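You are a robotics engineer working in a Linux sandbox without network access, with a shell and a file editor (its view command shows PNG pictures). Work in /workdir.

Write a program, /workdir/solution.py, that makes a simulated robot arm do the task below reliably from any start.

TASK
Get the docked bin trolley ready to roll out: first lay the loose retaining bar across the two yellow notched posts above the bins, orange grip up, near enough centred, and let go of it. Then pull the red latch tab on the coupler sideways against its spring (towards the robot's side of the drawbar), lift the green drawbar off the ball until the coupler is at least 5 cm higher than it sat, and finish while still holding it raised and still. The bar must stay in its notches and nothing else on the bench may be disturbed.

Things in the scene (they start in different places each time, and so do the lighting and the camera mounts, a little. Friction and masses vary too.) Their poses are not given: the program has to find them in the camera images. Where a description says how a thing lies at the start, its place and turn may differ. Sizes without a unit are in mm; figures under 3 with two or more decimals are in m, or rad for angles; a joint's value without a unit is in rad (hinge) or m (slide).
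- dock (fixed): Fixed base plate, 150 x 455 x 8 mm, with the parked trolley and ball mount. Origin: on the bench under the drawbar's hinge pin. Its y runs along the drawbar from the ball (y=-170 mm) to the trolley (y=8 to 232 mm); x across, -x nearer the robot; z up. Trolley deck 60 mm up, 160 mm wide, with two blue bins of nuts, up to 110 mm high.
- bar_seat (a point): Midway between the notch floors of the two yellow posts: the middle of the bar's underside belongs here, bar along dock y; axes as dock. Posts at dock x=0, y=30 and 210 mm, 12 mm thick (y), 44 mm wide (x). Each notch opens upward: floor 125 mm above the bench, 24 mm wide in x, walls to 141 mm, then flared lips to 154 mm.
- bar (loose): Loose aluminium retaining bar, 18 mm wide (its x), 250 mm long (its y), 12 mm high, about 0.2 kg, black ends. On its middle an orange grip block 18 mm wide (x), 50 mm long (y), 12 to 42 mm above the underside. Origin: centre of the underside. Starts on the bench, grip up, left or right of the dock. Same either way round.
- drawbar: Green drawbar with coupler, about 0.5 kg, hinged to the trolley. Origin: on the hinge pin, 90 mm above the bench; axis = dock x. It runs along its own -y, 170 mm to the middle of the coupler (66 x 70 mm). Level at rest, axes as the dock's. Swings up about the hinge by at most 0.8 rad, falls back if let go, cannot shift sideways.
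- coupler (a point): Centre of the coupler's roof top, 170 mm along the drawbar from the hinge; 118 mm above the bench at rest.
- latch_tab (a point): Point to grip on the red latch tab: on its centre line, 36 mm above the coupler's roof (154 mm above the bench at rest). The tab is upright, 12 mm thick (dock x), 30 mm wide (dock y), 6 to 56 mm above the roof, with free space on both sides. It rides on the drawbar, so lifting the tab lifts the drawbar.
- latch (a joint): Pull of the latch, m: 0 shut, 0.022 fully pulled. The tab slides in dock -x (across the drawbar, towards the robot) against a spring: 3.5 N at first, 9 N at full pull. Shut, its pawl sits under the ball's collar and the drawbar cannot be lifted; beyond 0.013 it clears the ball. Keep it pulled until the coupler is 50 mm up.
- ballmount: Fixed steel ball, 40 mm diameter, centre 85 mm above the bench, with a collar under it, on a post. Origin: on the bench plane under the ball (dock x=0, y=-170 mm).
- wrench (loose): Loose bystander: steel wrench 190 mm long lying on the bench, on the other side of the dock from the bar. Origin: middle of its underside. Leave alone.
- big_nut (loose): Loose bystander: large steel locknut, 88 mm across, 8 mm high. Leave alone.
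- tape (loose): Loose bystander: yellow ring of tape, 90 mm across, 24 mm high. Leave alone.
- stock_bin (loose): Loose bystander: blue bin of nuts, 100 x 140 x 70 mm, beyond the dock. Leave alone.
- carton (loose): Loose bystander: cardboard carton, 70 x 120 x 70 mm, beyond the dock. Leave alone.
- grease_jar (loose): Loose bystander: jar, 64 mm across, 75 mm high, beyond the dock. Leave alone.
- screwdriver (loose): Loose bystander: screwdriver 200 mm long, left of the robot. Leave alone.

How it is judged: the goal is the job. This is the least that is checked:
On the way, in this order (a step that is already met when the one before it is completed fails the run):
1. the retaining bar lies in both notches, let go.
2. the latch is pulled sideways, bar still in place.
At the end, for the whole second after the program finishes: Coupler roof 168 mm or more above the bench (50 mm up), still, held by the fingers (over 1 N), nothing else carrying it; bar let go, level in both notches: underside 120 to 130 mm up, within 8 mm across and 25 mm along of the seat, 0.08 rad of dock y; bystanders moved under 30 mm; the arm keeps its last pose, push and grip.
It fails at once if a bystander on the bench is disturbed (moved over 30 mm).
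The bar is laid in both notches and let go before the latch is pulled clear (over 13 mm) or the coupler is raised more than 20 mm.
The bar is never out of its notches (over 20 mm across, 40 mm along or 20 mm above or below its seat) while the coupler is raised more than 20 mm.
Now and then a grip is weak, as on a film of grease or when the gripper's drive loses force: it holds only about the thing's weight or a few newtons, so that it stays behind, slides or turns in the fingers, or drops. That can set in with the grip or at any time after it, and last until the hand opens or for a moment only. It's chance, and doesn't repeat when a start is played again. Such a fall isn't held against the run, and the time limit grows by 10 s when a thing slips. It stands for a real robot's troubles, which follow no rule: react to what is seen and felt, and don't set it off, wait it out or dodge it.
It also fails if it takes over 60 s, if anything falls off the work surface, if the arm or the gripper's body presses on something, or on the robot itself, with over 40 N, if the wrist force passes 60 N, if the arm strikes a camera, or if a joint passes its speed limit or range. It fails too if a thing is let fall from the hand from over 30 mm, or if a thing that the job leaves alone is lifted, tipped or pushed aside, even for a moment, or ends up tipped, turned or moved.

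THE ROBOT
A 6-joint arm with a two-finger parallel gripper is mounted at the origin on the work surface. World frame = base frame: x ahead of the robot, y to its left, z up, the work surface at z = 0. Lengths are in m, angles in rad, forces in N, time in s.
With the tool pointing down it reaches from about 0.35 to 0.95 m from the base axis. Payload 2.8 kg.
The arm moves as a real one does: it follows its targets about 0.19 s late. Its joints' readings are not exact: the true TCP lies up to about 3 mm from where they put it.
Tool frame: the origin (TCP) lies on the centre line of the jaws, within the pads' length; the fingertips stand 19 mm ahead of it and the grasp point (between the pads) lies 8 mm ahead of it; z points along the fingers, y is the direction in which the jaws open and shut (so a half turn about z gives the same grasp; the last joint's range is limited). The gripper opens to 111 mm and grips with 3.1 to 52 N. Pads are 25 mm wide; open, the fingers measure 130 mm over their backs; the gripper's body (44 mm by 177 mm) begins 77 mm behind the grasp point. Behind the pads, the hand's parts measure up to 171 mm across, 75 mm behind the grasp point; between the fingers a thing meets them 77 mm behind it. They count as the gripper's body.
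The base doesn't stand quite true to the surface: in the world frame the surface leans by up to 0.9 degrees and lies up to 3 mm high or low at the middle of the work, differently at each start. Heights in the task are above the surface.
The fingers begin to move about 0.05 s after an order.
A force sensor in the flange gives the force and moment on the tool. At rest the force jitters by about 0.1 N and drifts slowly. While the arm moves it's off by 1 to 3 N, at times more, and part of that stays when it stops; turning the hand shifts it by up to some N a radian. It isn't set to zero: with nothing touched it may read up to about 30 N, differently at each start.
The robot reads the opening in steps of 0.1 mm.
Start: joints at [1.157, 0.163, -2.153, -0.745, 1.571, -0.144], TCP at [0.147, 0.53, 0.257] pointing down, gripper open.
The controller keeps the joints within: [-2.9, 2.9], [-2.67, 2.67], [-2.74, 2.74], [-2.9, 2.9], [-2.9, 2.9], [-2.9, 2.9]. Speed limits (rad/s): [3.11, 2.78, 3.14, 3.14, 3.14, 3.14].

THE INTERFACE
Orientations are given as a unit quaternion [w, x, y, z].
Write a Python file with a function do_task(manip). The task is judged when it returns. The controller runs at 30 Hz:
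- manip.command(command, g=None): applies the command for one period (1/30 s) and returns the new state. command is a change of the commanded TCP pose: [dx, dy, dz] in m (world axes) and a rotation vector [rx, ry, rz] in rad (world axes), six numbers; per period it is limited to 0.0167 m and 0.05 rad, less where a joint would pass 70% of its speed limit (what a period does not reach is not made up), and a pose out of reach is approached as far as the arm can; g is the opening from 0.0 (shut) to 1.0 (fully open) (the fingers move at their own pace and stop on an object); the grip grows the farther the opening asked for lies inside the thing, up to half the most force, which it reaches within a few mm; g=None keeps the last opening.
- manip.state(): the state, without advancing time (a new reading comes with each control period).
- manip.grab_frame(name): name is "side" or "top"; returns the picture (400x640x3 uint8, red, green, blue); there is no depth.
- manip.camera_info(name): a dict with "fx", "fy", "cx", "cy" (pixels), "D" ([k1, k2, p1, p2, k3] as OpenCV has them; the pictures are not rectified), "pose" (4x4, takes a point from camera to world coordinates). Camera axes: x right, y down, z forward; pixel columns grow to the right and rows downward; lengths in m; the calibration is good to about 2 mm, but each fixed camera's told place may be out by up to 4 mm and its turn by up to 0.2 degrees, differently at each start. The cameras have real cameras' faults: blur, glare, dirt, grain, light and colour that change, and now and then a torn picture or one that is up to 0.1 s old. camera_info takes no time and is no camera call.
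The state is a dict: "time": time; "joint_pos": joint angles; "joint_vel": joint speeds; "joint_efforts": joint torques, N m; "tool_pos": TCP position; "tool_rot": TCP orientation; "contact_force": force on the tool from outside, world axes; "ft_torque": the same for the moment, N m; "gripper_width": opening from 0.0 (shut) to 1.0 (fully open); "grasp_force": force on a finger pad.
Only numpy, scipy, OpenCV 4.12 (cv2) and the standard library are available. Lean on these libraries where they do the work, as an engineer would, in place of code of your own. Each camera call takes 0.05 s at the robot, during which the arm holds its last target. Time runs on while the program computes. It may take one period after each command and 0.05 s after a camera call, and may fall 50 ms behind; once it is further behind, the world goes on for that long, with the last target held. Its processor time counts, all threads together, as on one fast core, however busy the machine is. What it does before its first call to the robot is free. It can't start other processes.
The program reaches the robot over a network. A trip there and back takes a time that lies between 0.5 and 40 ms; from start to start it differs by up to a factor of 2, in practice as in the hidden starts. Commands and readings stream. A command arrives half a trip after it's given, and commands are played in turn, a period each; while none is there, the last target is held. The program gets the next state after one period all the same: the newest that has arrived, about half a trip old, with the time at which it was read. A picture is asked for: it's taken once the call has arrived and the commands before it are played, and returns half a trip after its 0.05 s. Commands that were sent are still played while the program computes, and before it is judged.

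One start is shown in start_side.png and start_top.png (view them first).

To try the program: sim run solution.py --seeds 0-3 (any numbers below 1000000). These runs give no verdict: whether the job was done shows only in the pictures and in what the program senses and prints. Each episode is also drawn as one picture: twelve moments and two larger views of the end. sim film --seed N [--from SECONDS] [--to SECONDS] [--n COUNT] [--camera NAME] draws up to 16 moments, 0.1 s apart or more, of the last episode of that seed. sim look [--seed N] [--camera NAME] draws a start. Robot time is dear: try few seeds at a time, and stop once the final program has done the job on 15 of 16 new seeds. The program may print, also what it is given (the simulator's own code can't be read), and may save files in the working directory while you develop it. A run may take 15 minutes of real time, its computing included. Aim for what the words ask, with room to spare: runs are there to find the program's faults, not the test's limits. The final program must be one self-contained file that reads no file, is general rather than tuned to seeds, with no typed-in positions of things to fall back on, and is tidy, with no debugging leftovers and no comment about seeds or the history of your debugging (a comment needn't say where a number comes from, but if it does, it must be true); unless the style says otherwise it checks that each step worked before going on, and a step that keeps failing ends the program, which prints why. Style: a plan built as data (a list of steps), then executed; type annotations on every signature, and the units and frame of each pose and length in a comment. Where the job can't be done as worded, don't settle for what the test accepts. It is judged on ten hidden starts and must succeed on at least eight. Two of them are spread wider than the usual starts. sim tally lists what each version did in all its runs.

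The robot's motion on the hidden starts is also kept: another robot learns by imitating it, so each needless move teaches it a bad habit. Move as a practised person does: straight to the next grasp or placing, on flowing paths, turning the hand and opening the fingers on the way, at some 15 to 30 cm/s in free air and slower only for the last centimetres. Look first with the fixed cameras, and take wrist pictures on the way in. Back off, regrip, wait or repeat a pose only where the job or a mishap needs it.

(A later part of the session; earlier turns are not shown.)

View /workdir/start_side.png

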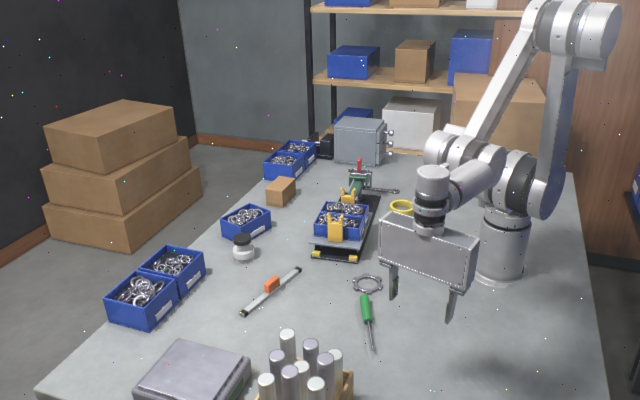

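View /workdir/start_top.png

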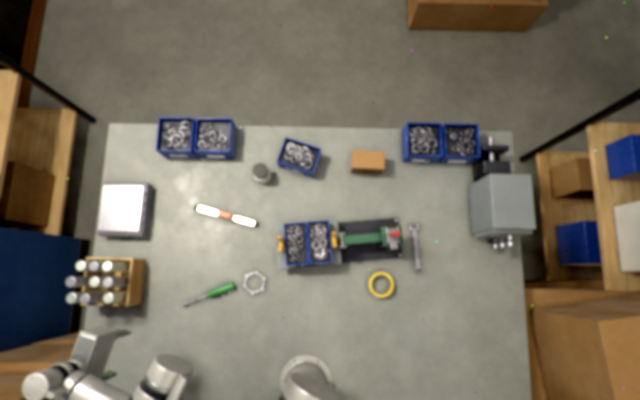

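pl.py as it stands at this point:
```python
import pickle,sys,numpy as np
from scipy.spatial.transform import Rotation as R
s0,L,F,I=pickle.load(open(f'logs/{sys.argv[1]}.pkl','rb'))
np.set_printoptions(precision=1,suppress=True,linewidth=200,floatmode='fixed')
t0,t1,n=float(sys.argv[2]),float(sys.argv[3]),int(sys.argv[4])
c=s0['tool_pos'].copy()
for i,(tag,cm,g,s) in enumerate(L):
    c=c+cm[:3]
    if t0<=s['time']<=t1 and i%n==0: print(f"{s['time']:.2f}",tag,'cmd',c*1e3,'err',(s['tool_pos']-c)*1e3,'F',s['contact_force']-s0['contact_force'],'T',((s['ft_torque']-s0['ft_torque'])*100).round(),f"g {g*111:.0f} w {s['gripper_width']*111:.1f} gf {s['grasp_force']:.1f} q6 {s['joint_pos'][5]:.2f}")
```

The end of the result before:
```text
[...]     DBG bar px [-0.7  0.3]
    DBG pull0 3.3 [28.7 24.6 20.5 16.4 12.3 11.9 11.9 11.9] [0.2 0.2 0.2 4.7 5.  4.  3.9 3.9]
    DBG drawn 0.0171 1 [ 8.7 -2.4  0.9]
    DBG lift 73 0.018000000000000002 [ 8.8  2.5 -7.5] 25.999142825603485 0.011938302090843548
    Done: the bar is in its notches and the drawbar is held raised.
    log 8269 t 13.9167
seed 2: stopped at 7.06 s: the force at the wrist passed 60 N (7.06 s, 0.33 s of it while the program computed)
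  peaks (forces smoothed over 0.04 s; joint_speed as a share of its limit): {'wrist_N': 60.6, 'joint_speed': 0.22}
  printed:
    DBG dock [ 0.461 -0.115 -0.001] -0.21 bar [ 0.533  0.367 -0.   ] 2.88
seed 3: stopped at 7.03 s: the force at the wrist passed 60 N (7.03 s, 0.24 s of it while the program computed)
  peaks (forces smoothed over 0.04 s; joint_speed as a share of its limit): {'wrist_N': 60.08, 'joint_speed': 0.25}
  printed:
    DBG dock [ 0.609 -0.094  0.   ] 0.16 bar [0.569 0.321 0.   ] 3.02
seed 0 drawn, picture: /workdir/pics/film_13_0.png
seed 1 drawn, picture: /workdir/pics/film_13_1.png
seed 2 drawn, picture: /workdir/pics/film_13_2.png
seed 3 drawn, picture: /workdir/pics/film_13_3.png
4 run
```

```bash
cd /workdir; ls logs; sim film --seed 2 --from 5.8 --to 7.1 --n 6; python3 pl.py 4871 7.5 15.2 3;  python3 pl.py 4871 17.8 19.7 3
```

View /workdir/pics/film_13_2.png

```text
4871.pkl
8269.pkl
picture: /workdir/pics/part_0_2.png
7.51 carry_bar cmd [432.2 -12.5 238.0] err [ -6.6 -56.8   4.2] F [ 0.0  0.2 -2.9] T [-0.0 -2.0  0.0] g 0 w 18.0 gf 25.9 q6 -1.56
7.61 carry_bar cmd [437.9  14.7 238.0] err [ -8.7 -56.0   3.8] F [-0.6 -0.1 -2.7] T [1.0 3.0 1.0] g 0 w 18.0 gf 25.9 q6 -1.55
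7.71 carry_bar cmd [443.6  41.8 238.0] err [ -9.9 -55.7   3.3] F [-0.8  0.5 -2.8] T [1.0 3.0 1.0] g 0 w 18.0 gf 25.9 q6 -1.54
7.81 carry_bar cmd [449.3  68.9 238.0] err [ -9.8 -55.8   3.1] F [-0.0  0.0 -2.8] T [0.0 1.0 2.0] g 0 w 18.0 gf 25.9 q6 -1.52
7.91 carry_bar cmd [455.0  96.1 238.0] err [ -9.9 -55.9   2.7] F [-0.8  0.9 -1.9] T [1.0 1.0 0.0] g 0 w 18.0 gf 25.9 q6 -1.50
8.01 carry_bar cmd [460.0 120.1 237.6] err [ -9.2 -52.9   3.0] F [-1.3 -0.4 -2.7] T [3.0 3.0 0.0] g 0 w 18.0 gf 25.9 q6 -1.47
8.11 carry_bar cmd [463.7 137.4 231.9] err [ -7.5 -44.4   8.3] F [-0.9  0.1 -1.6] T [6.0 1.0 1.0] g 0 w 18.0 gf 25.9 q6 -1.44
8.21 carry_bar cmd [465.8 147.6 220.1] err [ -5.7 -32.6  17.2] F [-2.3  0.9 -1.2] T [8.0 5.0 1.0] g 0 w 18.0 gf 25.9 q6 -1.40
8.31 carry_bar cmd [466.6 151.1 208.4] err [ -2.9 -19.9  22.4] F [-1.5  0.5 -1.4] T [10.0  3.0  0.0] g 0 w 18.0 gf 25.9 q6 -1.37
8.41 carry_bar cmd [466.7 151.9 200.2] err [ -0.4 -10.8  20.7] F [-1.6  0.4 -2.2] T [9.0 6.0 1.0] g 0 w 18.0 gf 25.9 q6 -1.36
8.51 carry_bar cmd [466.7 151.9 194.7] err [ 3.2 -5.8 18.1] F [-0.6  1.5 -1.9] T [ 7.0 -4.0  1.0] g 0 w 18.0 gf 25.9 q6 -1.35
8.61 seat_bar cmd [466.7 151.9 190.6] err [ 4.0 -3.8 14.6] F [-1.1 -0.5 -2.7] T [2.0 3.0 0.0] g 0 w 18.0 gf 25.9 q6 -1.34
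8.71 seat_bar cmd [466.7 151.9 186.6] err [ 3.0 -2.5 11.9] F [-1.1 -0.2 -1.8] T [ 3.0  4.0 -0.0] g 0 w 18.0 gf 25.9 q6 -1.34
8.81 seat_bar cmd [466.7 151.9 182.6] err [ 2.0 -1.3 10.5] F [-1.1  0.3 -2.3] T [3.0 4.0 1.0] g 0 w 18.0 gf 25.9 q6 -1.34
8.91 seat_bar cmd [466.7 151.9 178.6] err [ 1.3 -0.4  9.7] F [-1.1 -0.2 -1.9] T [2.0 4.0 0.0] g 0 w 18.0 gf 25.9 q6 -1.34
9.01 seat_bar cmd [466.7 151.9 174.6] err [0.9 0.0 9.1] F [-1.6 -0.1 -1.7] T [1.0 6.0 1.0] g 0 w 18.0 gf 25.9 q6 -1.34
9.11 seat_bar cmd [466.7 151.9 170.8] err [0.6 0.3 8.5] F [-6.7 -1.1  5.3] T [ 18.0 113.0 -12.0] g 0 w 18.0 gf 25.9 q6 -1.34
9.21 seat_bar cmd [466.5 151.9 171.2] err [0.6 0.3 4.0] F [-6.4 -2.3  5.1] T [  5.0 100.0 -16.0] g 0 w 17.9 gf 26.0 q6 -1.34
9.31 seat_bar cmd [466.4 151.9 171.5] err [0.7 0.3 1.3] F [-4.2 -2.3  4.9] T [  5.0  61.0 -14.0] g 0 w 17.9 gf 26.0 q6 -1.34
9.41 seat_bar cmd [466.4 151.9 169.4] err [0.1 0.2 2.4] F [-1.2  0.5 -2.4] T [3.0 5.0 1.0] g 0 w 17.9 gf 26.0 q6 -1.34
9.51 seat_bar cmd [466.4 151.9 166.9] err [0.3 0.3 4.8] F [-4.0  0.7 -0.3] T [ 2.0 70.0 21.0] g 0 w 17.9 gf 26.0 q6 -1.34
9.61 seat_bar cmd [466.2 152.0 166.1] err [0.5 0.5 4.1] F [-6.1  1.3  4.8] T [-13.0 121.0   6.0] g 0 w 17.9 gf 26.0 q6 -1.34
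9.71 seat_bar cmd [466.1 152.0 166.0] err [0.6 0.7 2.3] F [-3.8  1.0  3.4] T [-20.0  63.0   4.0] g 50 w 17.9 gf 26.0 q6 -1.34
9.81 seat_bar cmd [466.1 152.0 166.0] err [0.4 0.7 1.1] F [-1.2 -0.4  0.3] T [1.0 3.0 1.0] g 50 w 22.9 gf 0.0 q6 -1.34
9.91 reach_tab cmd [466.1 152.0 166.6] err [0.3 0.7 0.3] F [-1.2 -0.3  0.5] T [2.0 4.0 1.0] g 50 w 34.2 gf 0.0 q6 -1.34
10.01 reach_tab cmd [466.1 152.0 171.3] err [ 0.3  0.7 -4.4] F [-1.1 -0.3  0.6] T [1.0 4.0 1.0] g 50 w 46.0 gf 0.0 q6 -1.34
10.11 reach_tab cmd [466.0 151.8 182.1] err [ -0.0   0.8 -15.2] F [-0.7  0.1  1.1] T [ 2.0 -1.0  1.0] g 50 w 49.5 gf 0.0 q6 -1.34
10.21 reach_tab cmd [465.7 148.1 198.2] err [ -3.9   3.8 -29.7] F [-1.8  0.2 -1.8] T [1.0 4.0 1.0] g 50 w 49.9 gf 0.0 q6 -1.34
10.31 reach_tab cmd [464.8 138.0 210.6] err [ -3.7  13.8 -30.8] F [-1.2 -0.1 -0.8] T [ 4.0  1.0 -0.0] g 50 w 50.0 gf 0.0 q6 -1.34
10.41 reach_tab cmd [463.3 120.8 216.7] err [ -2.1  27.6 -22.0] F [-1.7  1.4 -0.1] T [ 8.0  1.0 -0.0] g 50 w 50.0 gf 0.0 q6 -1.35
10.51 reach_tab cmd [461.1  96.8 217.3] err [  0.2  40.9 -10.5] F [-1.5  0.9  0.2] T [ 9.0  5.0 -0.0] g 50 w 50.0 gf 0.0 q6 -1.37
10.61 reach_tab cmd [458.6  69.1 217.3] err [ 5.2 51.1 -1.5] F [-0.4  0.5  0.5] T [ 7.0 -2.0 -0.0] g 50 w 50.0 gf 0.0 q6 -1.41
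10.71 reach_tab cmd [456.1  41.4 217.3] err [ 6.4 55.4  0.6] F [-1.3  0.2  0.8] T [ 5.0  6.0 -0.0] g 50 w 50.0 gf 0.0 q6 -1.46
10.81 reach_tab cmd [453.7  13.6 217.3] err [ 6.7 56.8  0.7] F [-1.7 -0.1  0.1] T [ 5.0  5.0 -1.0] g 50 w 50.0 gf 0.0 q6 -1.52
10.91 reach_tab cmd [451.2 -14.1 217.3] err [ 7.1 57.2  0.9] F [-0.1  0.2 -0.5] T [5.0 3.0 0.0] g 50 w 50.0 gf 0.0 q6 -1.58
11.01 reach_tab cmd [448.7 -41.8 217.3] err [ 7.4 57.2  1.0] F [-1.1  0.3 -0.3] T [ 3.0  2.0 -0.0] g 50 w 50.0 gf 0.0 q6 -1.64
11.11 reach_tab cmd [446.2 -69.5 217.3] err [ 7.7 57.2  1.0] F [-1.4 -0.1 -0.8] T [3.0 4.0 1.0] g 50 w 50.0 gf 0.0 q6 -1.70
11.21 reach_tab cmd [443.9 -95.9 217.3] err [ 7.8 55.8  1.1] F [-1.2  1.4 -0.6] T [3.0 1.0 0.0] g 50 w 50.0 gf 0.0 q6 -1.76
11.31 reach_tab cmd [ 442.0 -116.4  214.1] err [ 6.4 49.4  4.3] F [-1.0 -0.2 -0.2] T [ 2.0  1.0 -0.0] g 50 w 50.0 gf 0.0 q6 -1.82
11.41 reach_tab cmd [ 440.9 -129.4  204.4] err [ 3.3 39.0 12.7] F [-0.8 -0.6 -0.6] T [ 1.0  3.0 -0.0] g 50 w 50.0 gf 0.0 q6 -1.87
11.51 reach_tab cmd [ 440.3 -135.8  189.4] err [ 2.5 26.5 24.0] F [-1.4  0.3 -0.6] T [ 1.0  5.0 -1.0] g 50 w 50.0 gf 0.0 q6 -1.91
11.61 reach_tab cmd [ 440.2 -136.9  177.2] err [ 3.9 14.0 28.2] F [-1.7 -0.3  0.9] T [-1.0  3.0  0.0] g 50 w 50.0 gf 0.0 q6 -1.94
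11.71 reach_tab cmd [ 440.2 -136.9  169.1] err [ 2.7  7.7 22.6] F [-0.9 -0.2  0.2] T [-1.0  2.0  0.0] g 50 w 50.0 gf 0.0 q6 -1.95
11.81 reach_tab cmd [ 440.2 -136.9  163.6] err [ 1.8  5.5 15.9] F [-1.4  0.0 -0.2] T [1.0 3.0 0.0] g 50 w 50.0 gf 0.0 q6 -1.96
12.07 grip_tab cmd [ 440.2 -136.9  162.3] err [1.0 3.0 2.7] F [-1.1  0.6 -0.2] T [3.0 2.0 0.0] g 0 w 50.0 gf 0.0 q6 -1.96
12.18 grip_tab cmd [ 440.2 -136.9  162.3] err [0.9 1.8 2.1] F [-1.1  0.2 -0.3] T [ 2.0  3.0 -0.0] g 0 w 45.0 gf 0.0 q6 -1.96
12.28 grip_tab cmd [ 440.2 -136.9  162.3] err [0.8 1.0 2.0] F [-1.5  0.7 -0.1] T [ 4.0  5.0 -0.0] g 0 w 33.7 gf 0.0 q6 -1.96
12.38 grip_tab cmd [ 440.2 -136.9  162.3] err [0.6 0.6 1.6] F [-1.6  1.0  0.1] T [ 5.0  5.0 -1.0] g 0 w 21.5 gf 0.0 q6 -1.96
12.47 grip_tab cmd [ 440.2 -136.9  162.3] err [0.4 0.5 1.2] F [-2.2  2.3  4.1] T [35.0 32.0  6.0] g 0 w 11.9 gf 26.0 q6 -1.96
12.57 pull_latch cmd [ 440.0 -136.9  162.4] err [0.6 0.4 1.1] F [-6.1  4.6  9.4] T [ 87.0 120.0   4.0] g 0 w 11.9 gf 26.0 q6 -1.96
12.68 pull_latch cmd [ 438.6 -136.7  162.7] err [2.1 0.2 0.8] F [-6.1  4.7  9.1] T [ 87.0 120.0   4.0] g 0 w 11.9 gf 26.0 q6 -1.96
12.78 pull_latch cmd [ 436.0 -136.4  163.0] err [4.5 0.0 0.6] F [3.1 1.0 6.0] T [  7.0 -65.0   2.0] g 0 w 11.9 gf 26.0 q6 -1.96
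12.88 pull_latch cmd [ 432.9 -136.1  163.3] err [ 7.0 -0.3  0.1] F [ 3.6  5.5 18.7] T [102.0 -67.0   2.0] g 0 w 11.9 gf 26.0 q6 -1.97
12.97 pull_latch cmd [ 429.5 -135.7  164.1] err [ 8.7 -0.6 -0.7] F [ 4.8  5.3 22.2] T [111.0 -77.0   1.0] g 0 w 11.9 gf 26.0 q6 -1.97
13.07 pull_latch cmd [ 426.2 -135.4  164.8] err [ 8.7 -0.6 -1.3] F [ 5.4  1.5 13.3] T [ 19.0 -93.0   1.0] g 0 w 11.9 gf 26.0 q6 -1.97
13.18 pull_latch cmd [ 423.5 -135.2  165.1] err [ 7.5 -0.5 -1.5] F [ 5.3 -2.2  4.1] T [ -62.0 -116.0    5.0] g 0 w 11.9 gf 26.0 q6 -1.97
13.28 pull_latch cmd [ 421.8 -135.0  165.1] err [ 5.7 -0.3 -1.5] F [ 5.8 -4.9 -1.3] T [-111.0 -141.0    8.0] g 0 w 11.9 gf 26.0 q6 -1.97
13.38 pull_latch cmd [ 421.3 -135.0  165.1] err [ 3.5 -0.1 -1.5] F [ 6.4 -5.0 -1.4] T [-130.0 -158.0   10.0] g 0 w 11.9 gf 26.0 q6 -1.98
13.47 lift_drawbar cmd [ 420.9 -134.9  165.3] err [ 2.3 -0.0 -1.7] F [ 6.2 -4.9 -0.5] T [-130.0 -171.0   10.0] g 0 w 11.9 gf 26.0 q6 -1.98
13.57 lift_drawbar cmd [ 421.0 -133.9  167.7] err [ 1.4 -1.0 -4.1] F [ 7.1 -4.7 -4.1] T [-118.0 -180.0   11.0] g 0 w 11.9 gf 26.0 q6 -1.98
13.68 lift_drawbar cmd [ 421.2 -131.6  172.6] err [ 0.0 -3.2 -8.8] F [ 8.2  2.5 -8.0] T [  44.0 -208.0   13.0] g 0 w 11.9 gf 26.0 q6 -1.98
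13.78 lift_drawbar cmd [ 421.6 -128.0  179.1] err [ -1.3  -5.9 -13.5] F [ 8.6  6.8 -9.1] T [ 148.0 -222.0   38.0] g 0 w 11.9 gf 26.1 q6 -1.97
13.88 lift_drawbar cmd [ 422.0 -123.3  186.9] err [ -1.8  -8.5 -16.6] F [ 7.2  7.2 -9.3] T [ 161.0 -206.0   46.0] g 0 w 11.9 gf 26.1 q6 -1.95
13.97 lift_drawbar cmd [ 422.5 -117.7  195.1] err [ -1.6 -10.9 -18.0] F [ 6.5  6.5 -8.8] T [ 166.0 -197.0   55.0] g 0 w 11.9 gf 26.1 q6 -1.92
14.07 lift_drawbar cmd [ 423.1 -111.3  203.3] err [ -0.9 -12.7 -17.8] F [  7.8   7.2 -11.4] T [ 175.0 -177.0   64.0] g 0 w 11.9 gf 26.0 q6 -1.89
14.18 lift_drawbar cmd [ 423.7 -104.7  211.0] err [ -1.2 -14.3 -17.5] F [  7.6   3.2 -10.0] T [ 113.0 -188.0   77.0] g 0 w 11.9 gf 26.1 q6 -1.86
14.28 lift_drawbar cmd [424.3 -98.3 217.8] err [ -2.0 -14.9 -16.6] F [ 7.7 -2.7 -6.8] T [  28.0 -187.0   91.0] g 0 w 11.9 gf 26.1 q6 -1.82
14.38 lift_drawbar cmd [424.8 -92.7 223.5] err [ -3.4 -14.8 -15.3] F [ 7.2 -8.2 -1.7] T [ -70.0 -179.0  100.0] g 0 w 11.9 gf 26.1 q6 -1.78
14.47 lift_drawbar cmd [425.2 -88.3 227.7] err [ -3.3 -13.4 -12.8] F [ 6.8 -7.9 -1.2] T [ -77.0 -160.0  102.0] g 0 w 11.9 gf 26.0 q6 -1.75
14.57 lift_drawbar cmd [425.4 -85.7 230.1] err [ -2.9 -10.8  -9.7] F [ 6.7 -8.3 -1.0] T [ -84.0 -153.0  106.0] g 0 w 11.9 gf 26.0 q6 -1.72
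14.68 lift_drawbar cmd [425.5 -85.3 230.6] err [-2.5 -7.2 -6.2] F [ 6.8 -7.8 -1.6] T [ -88.0 -148.0  107.0] g 0 w 11.9 gf 26.0 q6 -1.69
14.78 lift_drawbar cmd [425.4 -85.4 230.7] err [-2.2 -4.8 -4.0] F [ 6.9 -8.2 -1.4] T [ -87.0 -146.0  107.0] g 0 w 11.9 gf 26.0 q6 -1.68
14.88 lift_drawbar cmd [425.4 -85.5 230.7] err [-2.1 -3.7 -3.3] F [ 7.5 -8.2 -2.0] T [ -73.0 -160.0  116.0] g 0 w 11.9 gf 26.0 q6 -1.67
15.15 recover cmd [425.4 -85.6 230.6] err [-2.2 -3.3 -2.9] F [ 7.1 -7.2 -2.2] T [ -45.0 -163.0  119.0] g 0 w 11.9 gf 26.0 q6 -1.67
17.89 grip_tab cmd [ 440.2 -136.9  162.3] err [-0.7  0.7 -0.4] F [-1.8  0.9 -0.2] T [3.0 4.0 0.0] g 0 w 37.7 gf 0.0 q6 -1.96
17.99 grip_tab cmd [ 440.2 -136.9  162.3] err [-0.6  0.7 -0.3] F [-1.6  0.7 -0.0] T [ 3.0  4.0 -0.0] g 0 w 25.6 gf 0.0 q6 -1.96
18.09 grip_tab cmd [ 440.2 -136.9  162.3] err [-0.5  0.7 -0.3] F [ 2.5 -0.3 -1.7] T [-13.0 -83.0   2.0] g 0 w 13.3 gf 2.2 q6 -1.96
18.19 grip_tab cmd [ 440.2 -136.9  162.3] err [-0.5  0.7 -0.2] F [ 2.0 -0.3 -5.4] T [-13.0 -74.0   6.0] g 0 w 11.9 gf 26.0 q6 -1.96
18.29 pull_latch cmd [ 439.5 -136.8  162.3] err [ 0.4  0.6 -0.1] F [ 2.5  2.5 -7.1] T [ 41.0 -69.0   6.0] g 0 w 11.9 gf 26.0 q6 -1.96
18.39 pull_latch cmd [ 437.6 -136.6  162.2] err [2.4 0.4 0.1] F [ 2.4  4.5 -8.2] T [ 89.0 -66.0   5.0] g 0 w 11.9 gf 26.0 q6 -1.96
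18.49 pull_latch cmd [ 434.9 -136.3  162.2] err [5.3 0.0 0.3] F [ 2.7  7.9 -9.3] T [152.0 -64.0   6.0] g 0 w 11.9 gf 26.0 q6 -1.96
18.59 pull_latch cmd [ 431.9 -135.8  162.1] err [ 8.1 -0.4  0.5] F [ 3.3  4.7 -7.9] T [ 82.0 -71.0   7.0] g 0 w 11.9 gf 26.0 q6 -1.96
18.69 pull_latch cmd [ 428.8 -135.5  162.0] err [ 9.5 -0.4  0.2] F [ 2.8 -6.5 -3.8] T [-125.0  -62.0   -5.0] g 0 w 11.9 gf 26.0 q6 -1.97
18.79 pull_latch cmd [ 426.1 -135.5  162.0] err [9.6 0.1 0.7] F [  3.6 -10.9  -2.3] T [-216.0  -63.0  -16.0] g 0 w 11.9 gf 26.0 q6 -1.97
18.89 pull_latch cmd [ 424.2 -135.6  162.0] err [9.0 0.5 1.2] F [  4.9 -10.2  -3.5] T [-205.0  -73.0  -19.0] g 0 w 11.9 gf 26.0 q6 -1.97
18.99 pull_latch cmd [ 423.4 -135.7  162.0] err [7.3 0.9 1.2] F [ 5.0 -8.4 -4.4] T [-166.0  -88.0  -20.0] g 0 w 11.9 gf 26.0 q6 -1.97
19.09 pull_latch cmd [ 422.9 -135.9  162.0] err [6.1 1.1 1.1] F [ 5.8 -6.8 -4.6] T [-129.0 -102.0  -21.0] g 0 w 11.9 gf 26.0 q6 -1.97
19.19 pull_latch cmd [ 422.4 -135.9  162.0] err [5.6 1.2 1.0] F [ 5.6 -4.9 -4.6] T [-102.0 -109.0  -23.0] g 0 w 11.9 gf 26.0 q6 -1.97
19.29 pull_latch cmd [ 421.9 -135.9  162.0] err [5.4 1.2 0.9] F [ 5.9 -4.5 -4.9] T [ -85.0 -115.0  -24.0] g 0 w 11.9 gf 26.0 q6 -1.98
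19.39 pull_latch cmd [ 421.4 -135.8  162.0] err [5.4 1.1 0.9] F [ 6.1 -4.0 -4.8] T [ -77.0 -119.0  -24.0] g 0 w 11.9 gf 26.0 q6 -1.98
19.49 pull_latch cmd [ 420.9 -135.8  162.0] err [5.3 1.1 0.9] F [ 6.6 -4.0 -4.8] T [ -71.0 -123.0  -25.0] g 0 w 11.9 gf 26.0 q6 -1.98
19.59 pull_latch cmd [ 420.4 -135.8  162.0] err [5.3 1.1 0.9] F [ 6.8 -3.3 -4.8] T [ -67.0 -127.0  -25.0] g 0 w 11.9 gf 26.0 q6 -1.98
19.69 recover cmd [ 420.5 -135.8  162.0] err [4.8 1.2 0.9] F [ 7.0 -3.5 -4.6] T [ -66.0 -129.0  -25.0] g 0 w 11.9 gf 26.0 q6 -1.98
```

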